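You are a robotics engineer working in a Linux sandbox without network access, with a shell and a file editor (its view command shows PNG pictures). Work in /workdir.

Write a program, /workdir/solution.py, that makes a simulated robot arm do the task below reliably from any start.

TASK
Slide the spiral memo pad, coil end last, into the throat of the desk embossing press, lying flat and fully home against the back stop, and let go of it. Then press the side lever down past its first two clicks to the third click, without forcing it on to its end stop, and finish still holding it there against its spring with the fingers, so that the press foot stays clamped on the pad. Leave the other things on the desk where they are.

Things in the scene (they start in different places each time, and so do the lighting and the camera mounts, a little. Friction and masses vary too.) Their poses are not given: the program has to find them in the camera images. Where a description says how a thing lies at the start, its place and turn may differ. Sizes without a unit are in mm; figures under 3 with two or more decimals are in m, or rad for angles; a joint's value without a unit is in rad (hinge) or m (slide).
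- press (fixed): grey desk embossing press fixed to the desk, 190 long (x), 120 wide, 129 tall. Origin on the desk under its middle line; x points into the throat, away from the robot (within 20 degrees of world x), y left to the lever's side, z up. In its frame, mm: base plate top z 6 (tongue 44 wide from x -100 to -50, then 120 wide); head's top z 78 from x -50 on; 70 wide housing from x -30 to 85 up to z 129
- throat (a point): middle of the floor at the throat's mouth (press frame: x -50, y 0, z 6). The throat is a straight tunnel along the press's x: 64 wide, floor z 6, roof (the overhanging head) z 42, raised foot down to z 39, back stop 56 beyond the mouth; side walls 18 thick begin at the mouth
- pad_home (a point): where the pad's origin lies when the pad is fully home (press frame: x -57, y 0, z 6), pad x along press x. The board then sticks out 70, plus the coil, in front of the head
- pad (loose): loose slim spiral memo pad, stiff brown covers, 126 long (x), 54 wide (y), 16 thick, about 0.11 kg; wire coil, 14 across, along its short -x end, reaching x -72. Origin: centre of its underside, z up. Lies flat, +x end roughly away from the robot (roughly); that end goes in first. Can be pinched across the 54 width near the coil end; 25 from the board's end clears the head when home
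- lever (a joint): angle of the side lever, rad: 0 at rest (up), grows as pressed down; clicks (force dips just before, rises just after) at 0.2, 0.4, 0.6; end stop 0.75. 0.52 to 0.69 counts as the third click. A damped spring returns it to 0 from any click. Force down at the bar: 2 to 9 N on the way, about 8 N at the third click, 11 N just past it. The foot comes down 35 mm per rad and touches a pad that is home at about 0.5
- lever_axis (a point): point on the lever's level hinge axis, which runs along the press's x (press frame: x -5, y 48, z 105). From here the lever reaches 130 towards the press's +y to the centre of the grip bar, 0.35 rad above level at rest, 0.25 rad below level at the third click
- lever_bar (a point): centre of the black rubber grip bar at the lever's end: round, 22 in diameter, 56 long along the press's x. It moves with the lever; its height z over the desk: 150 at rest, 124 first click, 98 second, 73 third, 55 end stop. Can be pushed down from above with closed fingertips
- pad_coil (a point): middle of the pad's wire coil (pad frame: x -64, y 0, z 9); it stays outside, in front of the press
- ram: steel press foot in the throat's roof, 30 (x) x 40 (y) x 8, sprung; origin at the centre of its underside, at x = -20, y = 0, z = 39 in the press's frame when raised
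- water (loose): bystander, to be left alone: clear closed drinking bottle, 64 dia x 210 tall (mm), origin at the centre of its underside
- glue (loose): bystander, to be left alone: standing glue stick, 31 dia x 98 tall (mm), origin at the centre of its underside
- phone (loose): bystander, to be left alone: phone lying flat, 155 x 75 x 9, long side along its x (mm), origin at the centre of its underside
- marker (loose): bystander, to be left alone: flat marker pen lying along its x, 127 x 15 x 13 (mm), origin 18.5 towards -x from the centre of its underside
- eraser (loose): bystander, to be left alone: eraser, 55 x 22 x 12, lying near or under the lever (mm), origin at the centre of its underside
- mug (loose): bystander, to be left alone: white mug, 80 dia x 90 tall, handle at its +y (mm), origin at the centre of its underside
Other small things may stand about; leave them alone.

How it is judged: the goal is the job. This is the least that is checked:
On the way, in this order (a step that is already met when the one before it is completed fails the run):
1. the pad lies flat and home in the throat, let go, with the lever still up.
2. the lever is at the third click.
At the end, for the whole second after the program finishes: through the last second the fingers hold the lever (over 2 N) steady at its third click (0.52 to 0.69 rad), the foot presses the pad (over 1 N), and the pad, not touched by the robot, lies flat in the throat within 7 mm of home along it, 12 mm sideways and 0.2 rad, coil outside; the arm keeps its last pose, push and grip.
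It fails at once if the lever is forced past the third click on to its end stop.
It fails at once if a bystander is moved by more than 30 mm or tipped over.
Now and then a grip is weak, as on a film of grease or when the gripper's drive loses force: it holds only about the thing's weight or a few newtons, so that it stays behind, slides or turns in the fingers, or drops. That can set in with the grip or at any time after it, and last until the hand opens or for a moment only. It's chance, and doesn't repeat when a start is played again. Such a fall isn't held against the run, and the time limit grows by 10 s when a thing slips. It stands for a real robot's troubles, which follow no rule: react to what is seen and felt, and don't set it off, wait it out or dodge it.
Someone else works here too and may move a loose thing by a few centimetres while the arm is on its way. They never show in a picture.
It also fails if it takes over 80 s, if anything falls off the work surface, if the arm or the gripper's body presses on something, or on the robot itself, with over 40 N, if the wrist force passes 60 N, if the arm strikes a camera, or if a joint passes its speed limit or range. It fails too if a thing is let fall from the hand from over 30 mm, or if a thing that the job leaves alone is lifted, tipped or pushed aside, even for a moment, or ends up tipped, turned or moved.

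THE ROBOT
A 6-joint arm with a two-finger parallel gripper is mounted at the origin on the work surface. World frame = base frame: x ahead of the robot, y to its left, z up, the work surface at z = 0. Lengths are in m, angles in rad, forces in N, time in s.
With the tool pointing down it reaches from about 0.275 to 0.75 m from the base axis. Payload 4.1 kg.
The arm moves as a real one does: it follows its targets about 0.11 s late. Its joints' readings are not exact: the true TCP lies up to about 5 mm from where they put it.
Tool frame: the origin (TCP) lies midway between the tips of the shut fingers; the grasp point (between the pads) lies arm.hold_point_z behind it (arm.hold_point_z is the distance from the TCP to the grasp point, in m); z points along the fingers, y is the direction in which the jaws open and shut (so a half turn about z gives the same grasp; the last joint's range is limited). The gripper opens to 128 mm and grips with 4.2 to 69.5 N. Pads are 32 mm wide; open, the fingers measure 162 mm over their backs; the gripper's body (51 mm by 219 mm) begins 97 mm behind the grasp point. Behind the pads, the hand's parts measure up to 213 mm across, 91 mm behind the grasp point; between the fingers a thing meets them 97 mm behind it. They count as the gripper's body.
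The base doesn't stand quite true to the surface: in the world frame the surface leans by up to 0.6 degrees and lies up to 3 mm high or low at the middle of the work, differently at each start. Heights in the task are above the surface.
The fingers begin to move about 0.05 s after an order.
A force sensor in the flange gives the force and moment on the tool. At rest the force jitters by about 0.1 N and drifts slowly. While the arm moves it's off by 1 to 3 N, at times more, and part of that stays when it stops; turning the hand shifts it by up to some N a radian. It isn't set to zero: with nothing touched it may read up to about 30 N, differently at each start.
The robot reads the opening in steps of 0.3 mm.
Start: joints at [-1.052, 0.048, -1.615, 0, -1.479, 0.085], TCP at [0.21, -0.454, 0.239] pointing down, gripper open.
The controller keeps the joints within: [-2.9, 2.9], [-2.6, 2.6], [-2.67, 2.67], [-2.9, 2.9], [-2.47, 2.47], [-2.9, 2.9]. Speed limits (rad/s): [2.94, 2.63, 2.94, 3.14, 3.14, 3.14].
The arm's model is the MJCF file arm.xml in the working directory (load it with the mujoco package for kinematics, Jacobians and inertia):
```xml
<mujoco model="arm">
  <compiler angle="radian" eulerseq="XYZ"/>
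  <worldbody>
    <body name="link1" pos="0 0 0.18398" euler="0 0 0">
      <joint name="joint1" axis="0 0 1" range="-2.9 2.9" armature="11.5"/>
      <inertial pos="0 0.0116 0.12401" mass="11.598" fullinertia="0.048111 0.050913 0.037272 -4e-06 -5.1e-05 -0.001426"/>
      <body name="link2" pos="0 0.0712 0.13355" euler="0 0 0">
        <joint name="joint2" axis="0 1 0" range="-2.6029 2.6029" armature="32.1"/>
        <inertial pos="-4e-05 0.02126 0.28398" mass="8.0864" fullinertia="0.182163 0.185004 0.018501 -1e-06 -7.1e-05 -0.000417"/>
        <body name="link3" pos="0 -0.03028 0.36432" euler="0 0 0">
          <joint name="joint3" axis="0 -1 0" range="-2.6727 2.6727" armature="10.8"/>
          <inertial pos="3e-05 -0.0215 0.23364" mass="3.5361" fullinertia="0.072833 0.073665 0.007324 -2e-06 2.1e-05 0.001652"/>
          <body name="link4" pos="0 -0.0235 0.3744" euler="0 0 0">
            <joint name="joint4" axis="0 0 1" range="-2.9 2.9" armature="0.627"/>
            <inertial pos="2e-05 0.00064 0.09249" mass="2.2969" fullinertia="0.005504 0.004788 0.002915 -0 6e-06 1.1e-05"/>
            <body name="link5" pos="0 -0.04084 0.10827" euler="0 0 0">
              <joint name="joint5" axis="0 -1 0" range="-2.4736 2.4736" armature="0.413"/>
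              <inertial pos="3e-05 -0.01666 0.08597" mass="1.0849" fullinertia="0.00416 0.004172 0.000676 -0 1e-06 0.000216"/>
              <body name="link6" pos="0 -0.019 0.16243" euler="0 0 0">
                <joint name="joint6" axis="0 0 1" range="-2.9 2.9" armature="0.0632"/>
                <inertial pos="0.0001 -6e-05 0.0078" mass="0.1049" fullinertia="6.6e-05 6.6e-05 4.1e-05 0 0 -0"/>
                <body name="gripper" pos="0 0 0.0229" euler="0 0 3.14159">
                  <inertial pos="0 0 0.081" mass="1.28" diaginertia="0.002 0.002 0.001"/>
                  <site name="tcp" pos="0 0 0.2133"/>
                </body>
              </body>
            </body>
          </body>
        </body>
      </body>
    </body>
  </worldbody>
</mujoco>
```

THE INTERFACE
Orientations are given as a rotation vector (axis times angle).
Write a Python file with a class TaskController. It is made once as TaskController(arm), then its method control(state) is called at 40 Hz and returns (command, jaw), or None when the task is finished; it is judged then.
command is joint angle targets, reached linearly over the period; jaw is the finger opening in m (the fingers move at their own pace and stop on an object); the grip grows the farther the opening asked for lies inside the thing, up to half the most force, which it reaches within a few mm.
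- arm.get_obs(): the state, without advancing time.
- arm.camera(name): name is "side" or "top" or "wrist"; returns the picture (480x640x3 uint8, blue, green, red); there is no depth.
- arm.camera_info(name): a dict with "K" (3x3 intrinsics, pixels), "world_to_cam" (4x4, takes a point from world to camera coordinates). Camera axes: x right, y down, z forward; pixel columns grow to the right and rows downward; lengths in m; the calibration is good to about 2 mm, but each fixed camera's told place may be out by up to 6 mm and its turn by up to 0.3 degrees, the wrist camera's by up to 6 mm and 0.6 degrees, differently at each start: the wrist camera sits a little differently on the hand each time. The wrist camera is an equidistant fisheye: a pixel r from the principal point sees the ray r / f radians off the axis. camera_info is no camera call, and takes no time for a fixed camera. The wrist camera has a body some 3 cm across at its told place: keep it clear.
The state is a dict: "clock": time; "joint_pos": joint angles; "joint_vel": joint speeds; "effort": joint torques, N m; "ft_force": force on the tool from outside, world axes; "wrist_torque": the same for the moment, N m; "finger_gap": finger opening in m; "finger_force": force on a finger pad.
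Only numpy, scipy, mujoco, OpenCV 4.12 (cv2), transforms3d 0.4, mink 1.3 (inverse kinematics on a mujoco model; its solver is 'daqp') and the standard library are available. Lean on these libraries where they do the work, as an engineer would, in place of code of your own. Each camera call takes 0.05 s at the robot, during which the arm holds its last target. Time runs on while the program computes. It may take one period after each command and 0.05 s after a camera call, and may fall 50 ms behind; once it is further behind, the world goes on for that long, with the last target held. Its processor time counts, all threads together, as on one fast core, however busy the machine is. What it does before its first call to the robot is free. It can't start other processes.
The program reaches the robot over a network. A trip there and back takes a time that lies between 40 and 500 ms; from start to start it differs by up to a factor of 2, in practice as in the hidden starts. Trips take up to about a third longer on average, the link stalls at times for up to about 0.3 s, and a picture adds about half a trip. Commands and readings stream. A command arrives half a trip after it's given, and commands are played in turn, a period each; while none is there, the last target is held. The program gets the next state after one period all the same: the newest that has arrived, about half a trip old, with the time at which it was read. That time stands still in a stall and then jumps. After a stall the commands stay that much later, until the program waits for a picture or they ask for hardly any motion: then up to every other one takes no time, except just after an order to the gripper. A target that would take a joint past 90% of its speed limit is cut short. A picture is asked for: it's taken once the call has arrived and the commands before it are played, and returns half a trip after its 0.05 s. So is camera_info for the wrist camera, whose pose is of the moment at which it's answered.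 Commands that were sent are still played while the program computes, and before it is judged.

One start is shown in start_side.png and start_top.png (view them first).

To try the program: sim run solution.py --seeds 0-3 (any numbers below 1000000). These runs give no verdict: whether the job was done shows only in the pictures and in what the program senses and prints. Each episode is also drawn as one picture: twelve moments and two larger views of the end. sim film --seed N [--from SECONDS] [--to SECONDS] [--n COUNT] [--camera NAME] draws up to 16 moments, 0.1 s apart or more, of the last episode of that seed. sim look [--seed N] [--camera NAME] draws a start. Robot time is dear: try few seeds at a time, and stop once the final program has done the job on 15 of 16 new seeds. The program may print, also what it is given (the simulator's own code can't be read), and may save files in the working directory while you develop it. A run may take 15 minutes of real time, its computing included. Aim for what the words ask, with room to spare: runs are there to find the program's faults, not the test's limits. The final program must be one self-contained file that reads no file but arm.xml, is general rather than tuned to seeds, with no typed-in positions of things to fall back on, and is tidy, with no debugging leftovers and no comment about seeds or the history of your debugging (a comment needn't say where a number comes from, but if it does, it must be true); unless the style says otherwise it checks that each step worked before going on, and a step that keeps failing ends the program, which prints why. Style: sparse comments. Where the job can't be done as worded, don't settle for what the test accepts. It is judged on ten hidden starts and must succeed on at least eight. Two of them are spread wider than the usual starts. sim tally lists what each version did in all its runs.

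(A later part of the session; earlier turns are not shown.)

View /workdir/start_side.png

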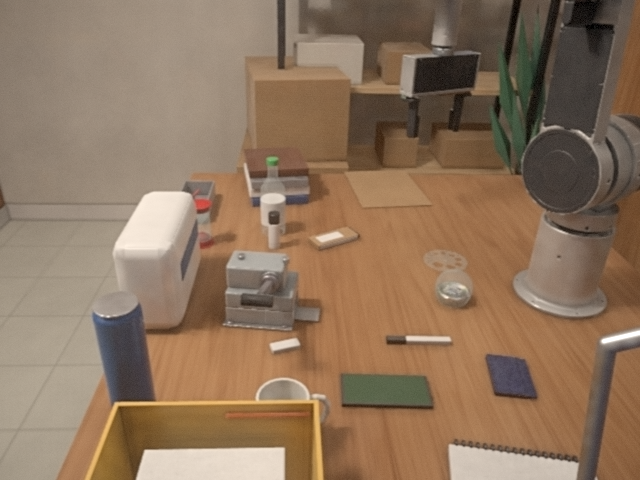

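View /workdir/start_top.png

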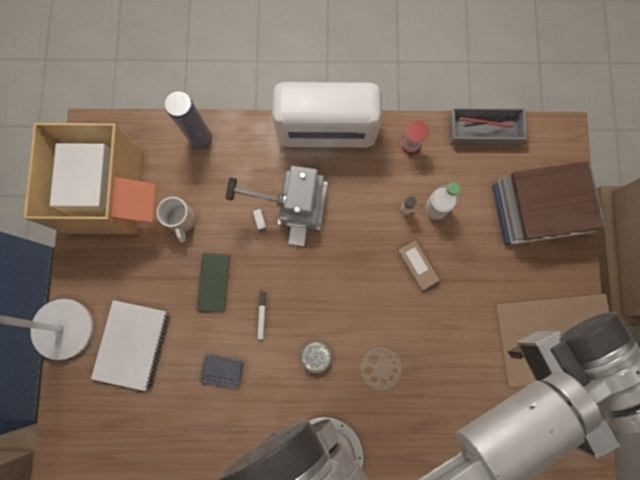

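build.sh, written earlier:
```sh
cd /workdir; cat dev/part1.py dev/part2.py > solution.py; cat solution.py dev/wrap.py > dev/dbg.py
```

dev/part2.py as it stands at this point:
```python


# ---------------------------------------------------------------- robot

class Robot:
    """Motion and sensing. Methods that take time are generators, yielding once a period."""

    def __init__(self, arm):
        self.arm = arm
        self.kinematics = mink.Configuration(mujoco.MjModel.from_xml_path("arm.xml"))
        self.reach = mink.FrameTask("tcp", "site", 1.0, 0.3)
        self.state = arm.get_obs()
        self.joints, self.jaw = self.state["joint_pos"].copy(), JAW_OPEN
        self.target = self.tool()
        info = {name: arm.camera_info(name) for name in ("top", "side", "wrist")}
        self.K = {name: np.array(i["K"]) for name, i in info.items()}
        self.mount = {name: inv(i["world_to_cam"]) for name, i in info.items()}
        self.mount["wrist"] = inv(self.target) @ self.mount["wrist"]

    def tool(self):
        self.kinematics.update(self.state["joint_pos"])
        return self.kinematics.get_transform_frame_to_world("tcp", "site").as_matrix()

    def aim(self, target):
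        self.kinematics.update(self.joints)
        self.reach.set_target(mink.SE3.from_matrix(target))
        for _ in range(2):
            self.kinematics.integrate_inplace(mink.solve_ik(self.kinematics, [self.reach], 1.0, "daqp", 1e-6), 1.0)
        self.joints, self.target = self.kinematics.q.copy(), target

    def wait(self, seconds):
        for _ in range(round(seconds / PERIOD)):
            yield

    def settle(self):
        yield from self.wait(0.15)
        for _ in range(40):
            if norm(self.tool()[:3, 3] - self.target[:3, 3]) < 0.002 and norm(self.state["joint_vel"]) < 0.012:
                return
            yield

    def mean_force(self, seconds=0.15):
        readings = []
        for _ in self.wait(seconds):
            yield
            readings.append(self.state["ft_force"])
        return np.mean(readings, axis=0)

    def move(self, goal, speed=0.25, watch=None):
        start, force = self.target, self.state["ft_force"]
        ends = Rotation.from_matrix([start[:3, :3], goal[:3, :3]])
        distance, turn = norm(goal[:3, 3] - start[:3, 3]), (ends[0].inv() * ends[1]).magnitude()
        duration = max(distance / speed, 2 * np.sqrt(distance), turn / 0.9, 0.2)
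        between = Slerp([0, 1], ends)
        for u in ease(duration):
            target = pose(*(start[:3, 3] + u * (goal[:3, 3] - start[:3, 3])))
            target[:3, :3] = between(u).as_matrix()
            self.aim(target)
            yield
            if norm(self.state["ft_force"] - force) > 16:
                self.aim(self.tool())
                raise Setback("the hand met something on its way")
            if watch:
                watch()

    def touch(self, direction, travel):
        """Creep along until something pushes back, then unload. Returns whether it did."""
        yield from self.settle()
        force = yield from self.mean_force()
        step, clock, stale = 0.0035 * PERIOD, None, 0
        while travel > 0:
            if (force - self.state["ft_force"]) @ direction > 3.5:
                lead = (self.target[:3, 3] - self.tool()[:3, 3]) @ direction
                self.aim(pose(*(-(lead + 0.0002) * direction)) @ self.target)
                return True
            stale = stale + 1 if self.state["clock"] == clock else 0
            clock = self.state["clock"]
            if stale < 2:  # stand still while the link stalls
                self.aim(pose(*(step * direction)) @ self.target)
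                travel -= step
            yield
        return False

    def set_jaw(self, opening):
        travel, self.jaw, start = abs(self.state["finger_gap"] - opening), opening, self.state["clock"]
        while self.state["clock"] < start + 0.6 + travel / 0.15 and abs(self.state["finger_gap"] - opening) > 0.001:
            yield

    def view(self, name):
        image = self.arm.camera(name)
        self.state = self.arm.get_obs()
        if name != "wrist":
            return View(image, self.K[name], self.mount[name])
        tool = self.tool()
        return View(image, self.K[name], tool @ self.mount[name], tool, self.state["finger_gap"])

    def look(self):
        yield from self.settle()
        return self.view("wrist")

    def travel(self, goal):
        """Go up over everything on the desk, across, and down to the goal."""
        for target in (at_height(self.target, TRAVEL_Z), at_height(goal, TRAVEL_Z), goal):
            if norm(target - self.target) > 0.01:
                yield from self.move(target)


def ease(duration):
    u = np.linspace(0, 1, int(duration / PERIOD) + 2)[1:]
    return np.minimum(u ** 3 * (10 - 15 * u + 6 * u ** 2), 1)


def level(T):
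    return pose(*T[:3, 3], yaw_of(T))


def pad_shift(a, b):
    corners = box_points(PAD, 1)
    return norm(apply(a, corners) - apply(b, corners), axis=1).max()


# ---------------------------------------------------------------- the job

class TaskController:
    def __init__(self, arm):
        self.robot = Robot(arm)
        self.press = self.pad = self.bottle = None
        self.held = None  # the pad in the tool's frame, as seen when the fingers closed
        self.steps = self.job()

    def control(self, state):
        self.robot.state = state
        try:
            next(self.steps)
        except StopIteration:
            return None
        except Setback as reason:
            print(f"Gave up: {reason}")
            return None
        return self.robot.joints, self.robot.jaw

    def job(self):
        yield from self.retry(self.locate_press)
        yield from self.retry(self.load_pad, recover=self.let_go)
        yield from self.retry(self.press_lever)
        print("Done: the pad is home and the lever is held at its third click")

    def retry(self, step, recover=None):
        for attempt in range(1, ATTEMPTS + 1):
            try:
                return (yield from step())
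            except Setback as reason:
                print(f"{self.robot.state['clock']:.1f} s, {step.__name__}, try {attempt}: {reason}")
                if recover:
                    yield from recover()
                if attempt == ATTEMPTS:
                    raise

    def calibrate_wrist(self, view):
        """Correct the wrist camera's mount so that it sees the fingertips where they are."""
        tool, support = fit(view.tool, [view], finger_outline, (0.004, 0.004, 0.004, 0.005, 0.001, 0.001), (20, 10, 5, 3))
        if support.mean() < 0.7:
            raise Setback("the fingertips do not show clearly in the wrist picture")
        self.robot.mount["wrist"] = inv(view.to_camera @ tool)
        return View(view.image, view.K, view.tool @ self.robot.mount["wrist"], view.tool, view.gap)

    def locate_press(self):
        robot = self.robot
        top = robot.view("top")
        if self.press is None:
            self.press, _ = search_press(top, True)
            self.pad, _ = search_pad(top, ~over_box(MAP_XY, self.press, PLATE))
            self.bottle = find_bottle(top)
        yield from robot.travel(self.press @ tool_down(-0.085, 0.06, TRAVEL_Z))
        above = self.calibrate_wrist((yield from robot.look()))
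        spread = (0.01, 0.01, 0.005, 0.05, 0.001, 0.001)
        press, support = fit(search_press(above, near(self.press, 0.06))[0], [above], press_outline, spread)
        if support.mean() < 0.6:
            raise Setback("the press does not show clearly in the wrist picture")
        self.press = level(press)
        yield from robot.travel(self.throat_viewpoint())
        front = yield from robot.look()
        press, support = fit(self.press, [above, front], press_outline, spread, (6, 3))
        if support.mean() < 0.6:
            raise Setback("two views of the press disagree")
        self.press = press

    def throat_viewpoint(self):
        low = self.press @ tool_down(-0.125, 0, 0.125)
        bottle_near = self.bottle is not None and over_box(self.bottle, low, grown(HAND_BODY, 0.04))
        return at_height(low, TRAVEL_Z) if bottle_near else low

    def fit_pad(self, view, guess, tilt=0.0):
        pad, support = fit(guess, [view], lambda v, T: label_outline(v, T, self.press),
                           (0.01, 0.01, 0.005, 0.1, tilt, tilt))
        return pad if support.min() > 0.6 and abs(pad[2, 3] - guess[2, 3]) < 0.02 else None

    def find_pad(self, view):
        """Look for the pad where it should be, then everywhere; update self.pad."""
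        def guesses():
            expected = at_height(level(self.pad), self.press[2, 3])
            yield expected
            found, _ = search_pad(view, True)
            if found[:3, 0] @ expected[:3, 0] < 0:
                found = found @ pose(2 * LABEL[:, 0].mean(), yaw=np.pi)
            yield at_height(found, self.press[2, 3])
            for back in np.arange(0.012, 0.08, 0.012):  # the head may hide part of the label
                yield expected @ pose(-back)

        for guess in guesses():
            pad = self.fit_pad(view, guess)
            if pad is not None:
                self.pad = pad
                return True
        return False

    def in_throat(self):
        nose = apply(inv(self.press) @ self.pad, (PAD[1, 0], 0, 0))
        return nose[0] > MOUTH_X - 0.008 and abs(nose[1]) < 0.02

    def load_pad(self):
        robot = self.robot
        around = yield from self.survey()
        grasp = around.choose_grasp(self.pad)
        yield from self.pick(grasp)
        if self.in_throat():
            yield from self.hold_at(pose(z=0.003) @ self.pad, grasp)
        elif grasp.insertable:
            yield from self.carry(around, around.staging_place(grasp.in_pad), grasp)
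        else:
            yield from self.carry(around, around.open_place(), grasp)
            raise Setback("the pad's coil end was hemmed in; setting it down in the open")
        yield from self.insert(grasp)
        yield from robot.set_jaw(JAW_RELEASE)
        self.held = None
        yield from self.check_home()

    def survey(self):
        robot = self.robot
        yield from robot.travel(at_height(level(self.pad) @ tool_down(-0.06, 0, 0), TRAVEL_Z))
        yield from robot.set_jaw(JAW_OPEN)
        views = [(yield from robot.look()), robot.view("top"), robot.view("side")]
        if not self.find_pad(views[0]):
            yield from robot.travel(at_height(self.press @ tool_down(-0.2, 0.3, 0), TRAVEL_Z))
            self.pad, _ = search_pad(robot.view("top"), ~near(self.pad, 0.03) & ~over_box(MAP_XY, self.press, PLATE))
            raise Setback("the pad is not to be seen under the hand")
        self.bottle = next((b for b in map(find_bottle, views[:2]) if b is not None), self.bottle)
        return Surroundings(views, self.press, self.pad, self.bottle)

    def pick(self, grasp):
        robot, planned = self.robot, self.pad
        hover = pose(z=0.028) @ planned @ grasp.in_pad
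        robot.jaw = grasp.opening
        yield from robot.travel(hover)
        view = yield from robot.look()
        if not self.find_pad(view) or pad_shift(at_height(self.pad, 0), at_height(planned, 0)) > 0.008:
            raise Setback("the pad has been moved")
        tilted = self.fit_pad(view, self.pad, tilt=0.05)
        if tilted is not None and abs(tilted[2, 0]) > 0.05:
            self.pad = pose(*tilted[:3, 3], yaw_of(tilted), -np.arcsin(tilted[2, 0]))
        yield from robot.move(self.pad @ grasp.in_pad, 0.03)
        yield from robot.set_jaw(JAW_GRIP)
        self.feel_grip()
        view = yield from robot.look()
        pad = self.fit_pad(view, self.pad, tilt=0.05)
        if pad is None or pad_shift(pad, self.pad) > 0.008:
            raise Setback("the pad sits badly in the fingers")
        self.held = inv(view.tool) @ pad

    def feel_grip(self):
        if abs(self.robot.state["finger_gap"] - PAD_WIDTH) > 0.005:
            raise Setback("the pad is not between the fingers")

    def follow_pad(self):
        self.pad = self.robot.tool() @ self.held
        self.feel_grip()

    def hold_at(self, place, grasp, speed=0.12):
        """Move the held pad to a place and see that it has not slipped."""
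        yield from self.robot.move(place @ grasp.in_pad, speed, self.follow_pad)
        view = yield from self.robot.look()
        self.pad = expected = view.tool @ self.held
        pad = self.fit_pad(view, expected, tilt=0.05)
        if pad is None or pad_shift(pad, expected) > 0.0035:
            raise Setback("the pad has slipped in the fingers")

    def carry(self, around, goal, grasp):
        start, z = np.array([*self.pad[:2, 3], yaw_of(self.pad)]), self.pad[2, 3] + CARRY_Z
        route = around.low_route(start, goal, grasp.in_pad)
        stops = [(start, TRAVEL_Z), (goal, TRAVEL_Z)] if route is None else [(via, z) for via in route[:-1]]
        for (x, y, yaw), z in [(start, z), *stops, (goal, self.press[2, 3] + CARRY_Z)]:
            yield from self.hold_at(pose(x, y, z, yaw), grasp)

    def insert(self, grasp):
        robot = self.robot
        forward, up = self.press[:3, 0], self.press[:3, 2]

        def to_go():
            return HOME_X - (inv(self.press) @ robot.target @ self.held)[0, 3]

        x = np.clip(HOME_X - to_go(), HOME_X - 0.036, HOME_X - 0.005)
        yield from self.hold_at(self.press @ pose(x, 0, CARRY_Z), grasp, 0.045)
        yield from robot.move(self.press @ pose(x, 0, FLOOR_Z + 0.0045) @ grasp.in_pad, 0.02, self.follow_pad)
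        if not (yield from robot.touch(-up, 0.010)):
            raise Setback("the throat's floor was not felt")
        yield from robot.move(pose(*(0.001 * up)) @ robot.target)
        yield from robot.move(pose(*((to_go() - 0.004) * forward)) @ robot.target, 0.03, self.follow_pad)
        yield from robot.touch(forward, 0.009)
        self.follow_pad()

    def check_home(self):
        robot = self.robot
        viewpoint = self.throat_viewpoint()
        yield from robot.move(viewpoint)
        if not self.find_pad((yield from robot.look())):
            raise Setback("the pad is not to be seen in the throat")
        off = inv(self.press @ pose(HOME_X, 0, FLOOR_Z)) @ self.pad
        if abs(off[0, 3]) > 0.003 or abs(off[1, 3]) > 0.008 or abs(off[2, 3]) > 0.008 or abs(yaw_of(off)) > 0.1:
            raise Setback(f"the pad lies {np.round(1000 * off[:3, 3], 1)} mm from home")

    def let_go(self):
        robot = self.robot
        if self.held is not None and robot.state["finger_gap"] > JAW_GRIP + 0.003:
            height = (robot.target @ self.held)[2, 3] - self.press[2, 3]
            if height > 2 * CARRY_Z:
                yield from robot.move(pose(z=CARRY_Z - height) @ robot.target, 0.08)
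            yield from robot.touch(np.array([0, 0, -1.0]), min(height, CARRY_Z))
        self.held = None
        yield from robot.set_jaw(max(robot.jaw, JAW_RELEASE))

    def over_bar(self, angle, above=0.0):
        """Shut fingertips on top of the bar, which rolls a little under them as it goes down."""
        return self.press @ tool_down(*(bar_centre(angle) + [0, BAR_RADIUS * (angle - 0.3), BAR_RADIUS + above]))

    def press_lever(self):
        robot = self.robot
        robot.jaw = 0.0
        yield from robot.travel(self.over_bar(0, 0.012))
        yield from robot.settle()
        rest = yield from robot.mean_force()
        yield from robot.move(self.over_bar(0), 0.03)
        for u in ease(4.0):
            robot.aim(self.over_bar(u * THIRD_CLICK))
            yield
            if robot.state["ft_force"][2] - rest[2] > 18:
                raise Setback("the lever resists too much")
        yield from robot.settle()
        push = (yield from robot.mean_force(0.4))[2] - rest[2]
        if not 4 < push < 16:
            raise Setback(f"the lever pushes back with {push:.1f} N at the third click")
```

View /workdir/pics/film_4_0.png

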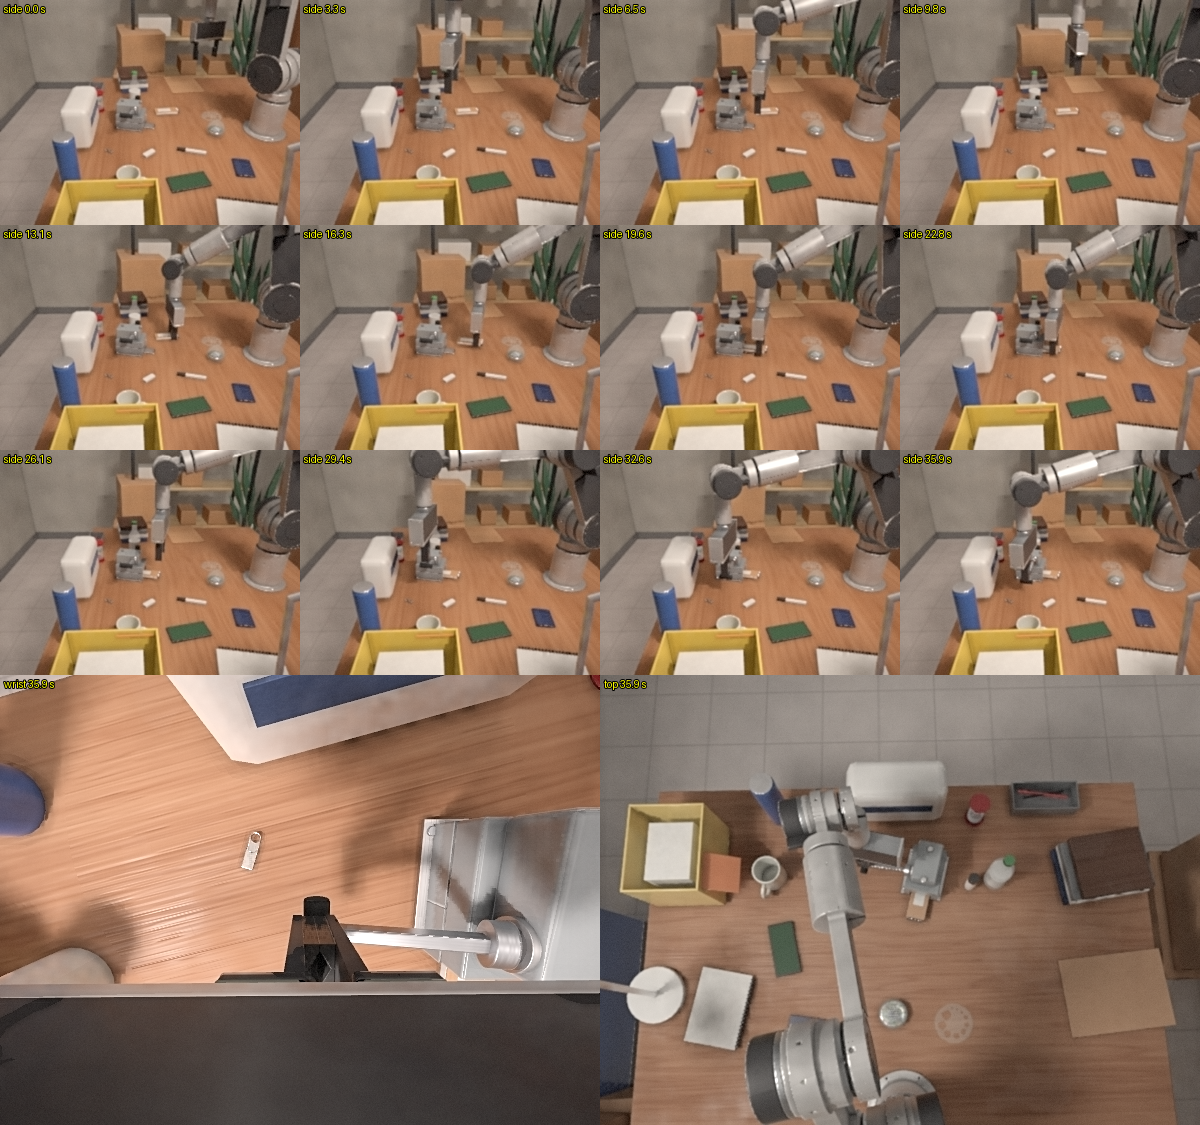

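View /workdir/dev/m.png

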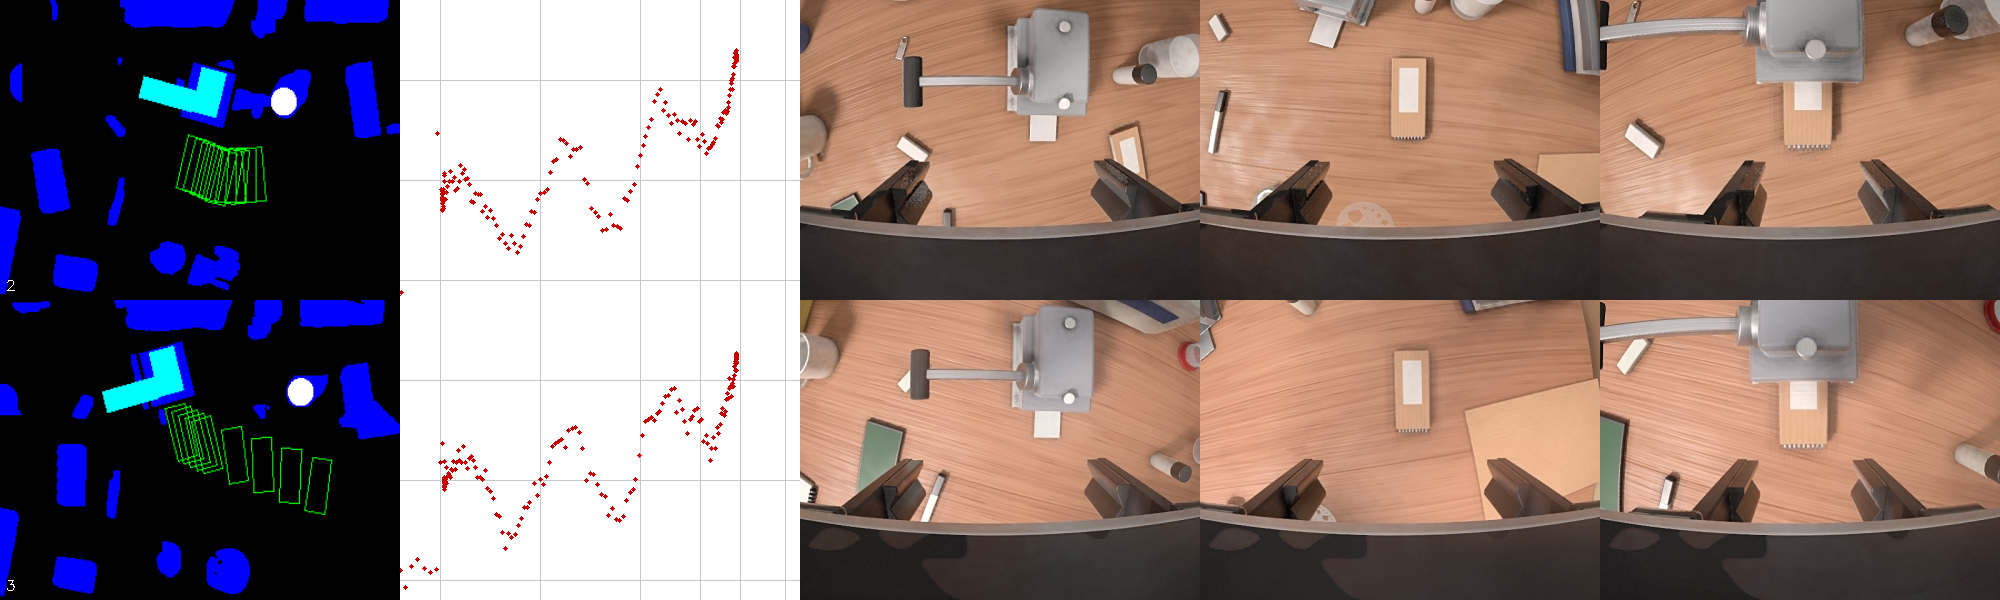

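```bash
cd /workdir; python - <<'E'
s=open('dev/part2.py').read()
s=s.replace('''        self.press = press

''','''        self.press = press
        self.calibrate_top(top)

''')
s=s.replace('''    def locate_press(self):''','''    def calibrate_top(self, view):
        """Shift the top camera so that it agrees with the wrist camera about the press."""
        seen, support = fit(self.press, [view], press_outline, (0.01, 0.01, 0, 0, 0, 0), (7, 4, 3))
        if support.mean() > 0.7:
            self.robot.mount["top"] = self.press @ inv(view.to_camera @ seen)
            self.bottle = find_bottle(View(view.image, view.K, self.robot.mount["top"]))

    def locate_press(self):''')
s=s.replace("to_go() - 0.004","to_go() - 0.005").replace("touch(forward, 0.009)","touch(forward, 0.010)")
open('dev/part2.py','w').write(s)
E
sh dev/build.sh; sim run dev/dbg.py --seeds 6,11,38,93; python dev/show.py $(ls -t data/r* | head -4|sort)
```

View /workdir/dev/m.png

```text
seed 6: ran (54.29 s, 3.39 s of it while the program computed)
  peaks (forces smoothed over 0.04 s; joint_speed as a share of its limit): {'wrist_N': 10.37, 'joint_speed': 0.35}
  printed:
     cal [-0.8  3.2 -5.2 -0.2 -0.   0. ] 0.92
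     press [ 702.1 -139.1   -1.5   -3.1    0.9   -0.8] [1.  1.  1.  1.  0.8 1.  1.  1.  1.  1.  1. ]
     press [ 702.9 -138.7    1.    -3.2    0.5   -0. ] [1.  1.  1.  1.  0.8 1.  1.  1.  1.  1.  1.  1.  1.  1.  1.  1. ]
     press [ 702.4 -136.2    1.    -3.2    0.5   -0. ] [1. 1. 1. 0. 1. 1. 1. 1. 1.]
     pad [ 610.5 -288.7    1.4  -18.     0.     0. ] grasp [-22.   0.   4.   0.   0. 180.] (0.085, True) gap 0.028
    23.7 s, load_pad, try 1: the pad has slipped in the fingers
     27.1 touch True tool [-114.8   -0.     9.1] pad [-92.6  -0.    4.6   0.    0.2  -0.1]
     pad [ 609.5 -133.7    5.1   -3.1    0.     0. ] grasp [  0.   0.   4.   0.   0. 180.] (0.072, False) gap 0.006
    33.3 s, load_pad, try 2: the pad has been moved
     pad [ 609.5 -133.7    5.9   -3.1    0.     0. ] grasp [ 25.   0.   4.   0.   0. 180.] (0.1, False) gap 0.003
    39.6 s, load_pad, try 3: the pad has been moved
     pad [ 609.4 -133.6    7.4   -3.2    0.     0. ] grasp [ 25.   0.   4.   0.   0. 180.] (0.1, False) gap 0.003
    46.1 s, load_pad, try 4: the pad has been moved
     pad [ 609.5 -133.7    5.9   -3.1    0.     0. ] grasp [ 25.   0.   4.   0.   0. 180.] (0.1, False) gap 0.003
    52.5 s, load_pad, try 5: the pad has been moved
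    Gave up: the pad has been moved
     shifts [1.1, 0.9, 0.1, 0.2, 0.2, 0.3]
    /workdir/data/r007_27006.pkl
seed 11: ran (38.27 s, 1.39 s of it while the program computed)
  peaks (forces smoothed over 0.04 s; joint_speed as a share of its limit): {'wrist_N': 12.53, 'joint_speed': 0.53}
  printed:
     cal [-4.9  3.6  1.4  0.2 -0.  -0.1] 0.98
     press [ 479.5 -133.2   -3.9  -13.7    0.2   -1.5] [1.  1.  1.  1.  0.8 1.  1.  1.  1.  1.  1. ]
     press [ 480.2 -131.8   -2.4  -13.7    0.    -0.2] [1.  1.  1.  0.6 0.8 1.  1.  1.  1.  1.  1.  1.  1.  1.  1.  1. ]
     press [ 472.7 -127.7   -2.4  -13.7    0.    -0.2] [1. 1. 1. 1. 1. 1. 1. 1. 1.]
     pad [ 391.1 -339.3    0.8  -50.9    0.     0. ] grasp [-36.   0.   4.   0.   0. 180.] (0.1, True) gap 0.064
     23.4 touch True tool [-129.    -0.    10.1] pad [-92.7   0.    6.    0.2  -1.1  -0.8]
     26.6 touch True tool [-93.9  -0.   11.1] pad [-57.5   0.    7.    0.2  -1.   -0.8]
     28.8 home [-58.4  -1.    7.    0.   -0.    0.2]
    Done: the pad is home and the lever is held at its third click
     shifts [2.7, 1.9, 0.1, 0.8, 0.6, 1.3]
    /workdir/data/r005_44339.pkl
seed 38: ran (49.44 s, 1.99 s of it while the program computed)
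  peaks (forces smoothed over 0.04 s; joint_speed as a share of its limit): {'wrist_N': 2.76, 'joint_speed': 0.6}; upsets: ['pad was moved 34 mm at 8.1 s']
  printed:
     cal [-3.4  2.5 -2.1  0.3 -0.   0. ] 0.96
     press [610.9  51.1  -2.7   5.9   0.7  -1. ] [1.  1.  1.  1.  0.8 1.  1.  1.  1.  1.  1. ]
     press [611.6  51.5  -0.4   5.8   0.3  -0.4] [1.  1.  1.  1.  0.8 1.  1.  1.  1.  1.  1.  1.  1.  1.  1.  1. ]
     press [614.6  58.8  -0.5   5.8   0.3  -0.4] [1. 1. 1. 0. 1. 1. 1. 1. 1.]
     pad [ 626.9 -345.8    2.8   -1.9    0.     0. ] grasp [ 46.   0.   4.   0.   0. 180.] (0.1, False) gap 0.036
    14.9 s, load_pad, try 1: the pad sits badly in the fingers
     pad [ 626.9 -345.6    2.8   -1.9    0.     0. ] grasp [ 46.   0.   4.   0.   0. 180.] (0.1, False) gap 0.036
    23.1 s, load_pad, try 2: the pad sits badly in the fingers
     pad [ 627.  -345.7    2.5   -2.     0.     0. ] grasp [ 46.   0.   4.   0.   0. 180.] (0.1, False) gap 0.036
    31.3 s, load_pad, try 3: the pad sits badly in the fingers
     pad [ 627.1 -345.8    2.8   -2.     0.     0. ] grasp [ 46.   0.   4.   0.   0. 180.] (0.1, False) gap 0.036
    39.5 s, load_pad, try 4: the pad sits badly in the fingers
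     pad [ 627.1 -346.     2.1   -2.     0.     0. ] grasp [ 46.   0.   4.   0.   0. 180.] (0.1, False) gap 0.036
    47.7 s, load_pad, try 5: the pad sits badly in the fingers
    Gave up: the pad sits badly in the fingers
     shifts [1.4, 1.4, 1.2, 1.4, 1.2]
    /workdir/data/r006_73429.pkl
seed 93: ran (37.13 s, 1.45 s of it while the program computed)
  peaks (forces smoothed over 0.04 s; joint_speed as a share of its limit): {'wrist_N': 10.26, 'joint_speed': 0.44}
  printed:
     cal [ 2.8  3.5  3.3  0.1 -0.   0. ] 1.0
     press [ 519.3 -122.3   -2.7   -1.4   -0.1   -0.6] [1.  1.  0.9 1.  0.3 1.  1.  1.  1.  1.  1. ]
     press [ 520.2 -122.2    0.8   -1.5   -0.6    0.1] [1.  1.  0.9 1.  0.2 1.  1.  1.  1.  1.  1.  1.  1.  1.  1.  1. ]
     press [ 521.5 -123.2    0.8   -1.5   -0.6    0.1] [1.  1.  1.  0.  1.  1.  0.4 1.  1. ]
     pad [ 546.4 -265.8    3.6   15.1    0.     0. ] grasp [-46.    0.    7.6   0.  -14.9 180. ] (0.1, True) gap 0.026
     22.8 touch True tool [-138.7   -0.    14.9] pad [-92.7   0.1   7.6  -0.2   0.4   0.1]
     25.8 touch True tool [-104.1    0.    15.8] pad [-58.    0.1   8.4  -0.2   0.5   0.1]
     27.8 home [-58.4  -0.1   7.8  -0.4   0.6  -0.1]
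    Done: the pad is home and the lever is held at its third click
     shifts [0.6, 0.9, 0.5, 0.4, 0.5, 1.5]
    /workdir/data/r004_63935.pkl
seed 6 drawn, picture: /workdir/pics/film_8_6.png
seed 11 drawn, picture: /workdir/pics/film_8_11.png
seed 38 drawn, picture: /workdir/pics/film_8_38.png
seed 93 drawn, picture: /workdir/pics/film_8_93.png
4 run
```

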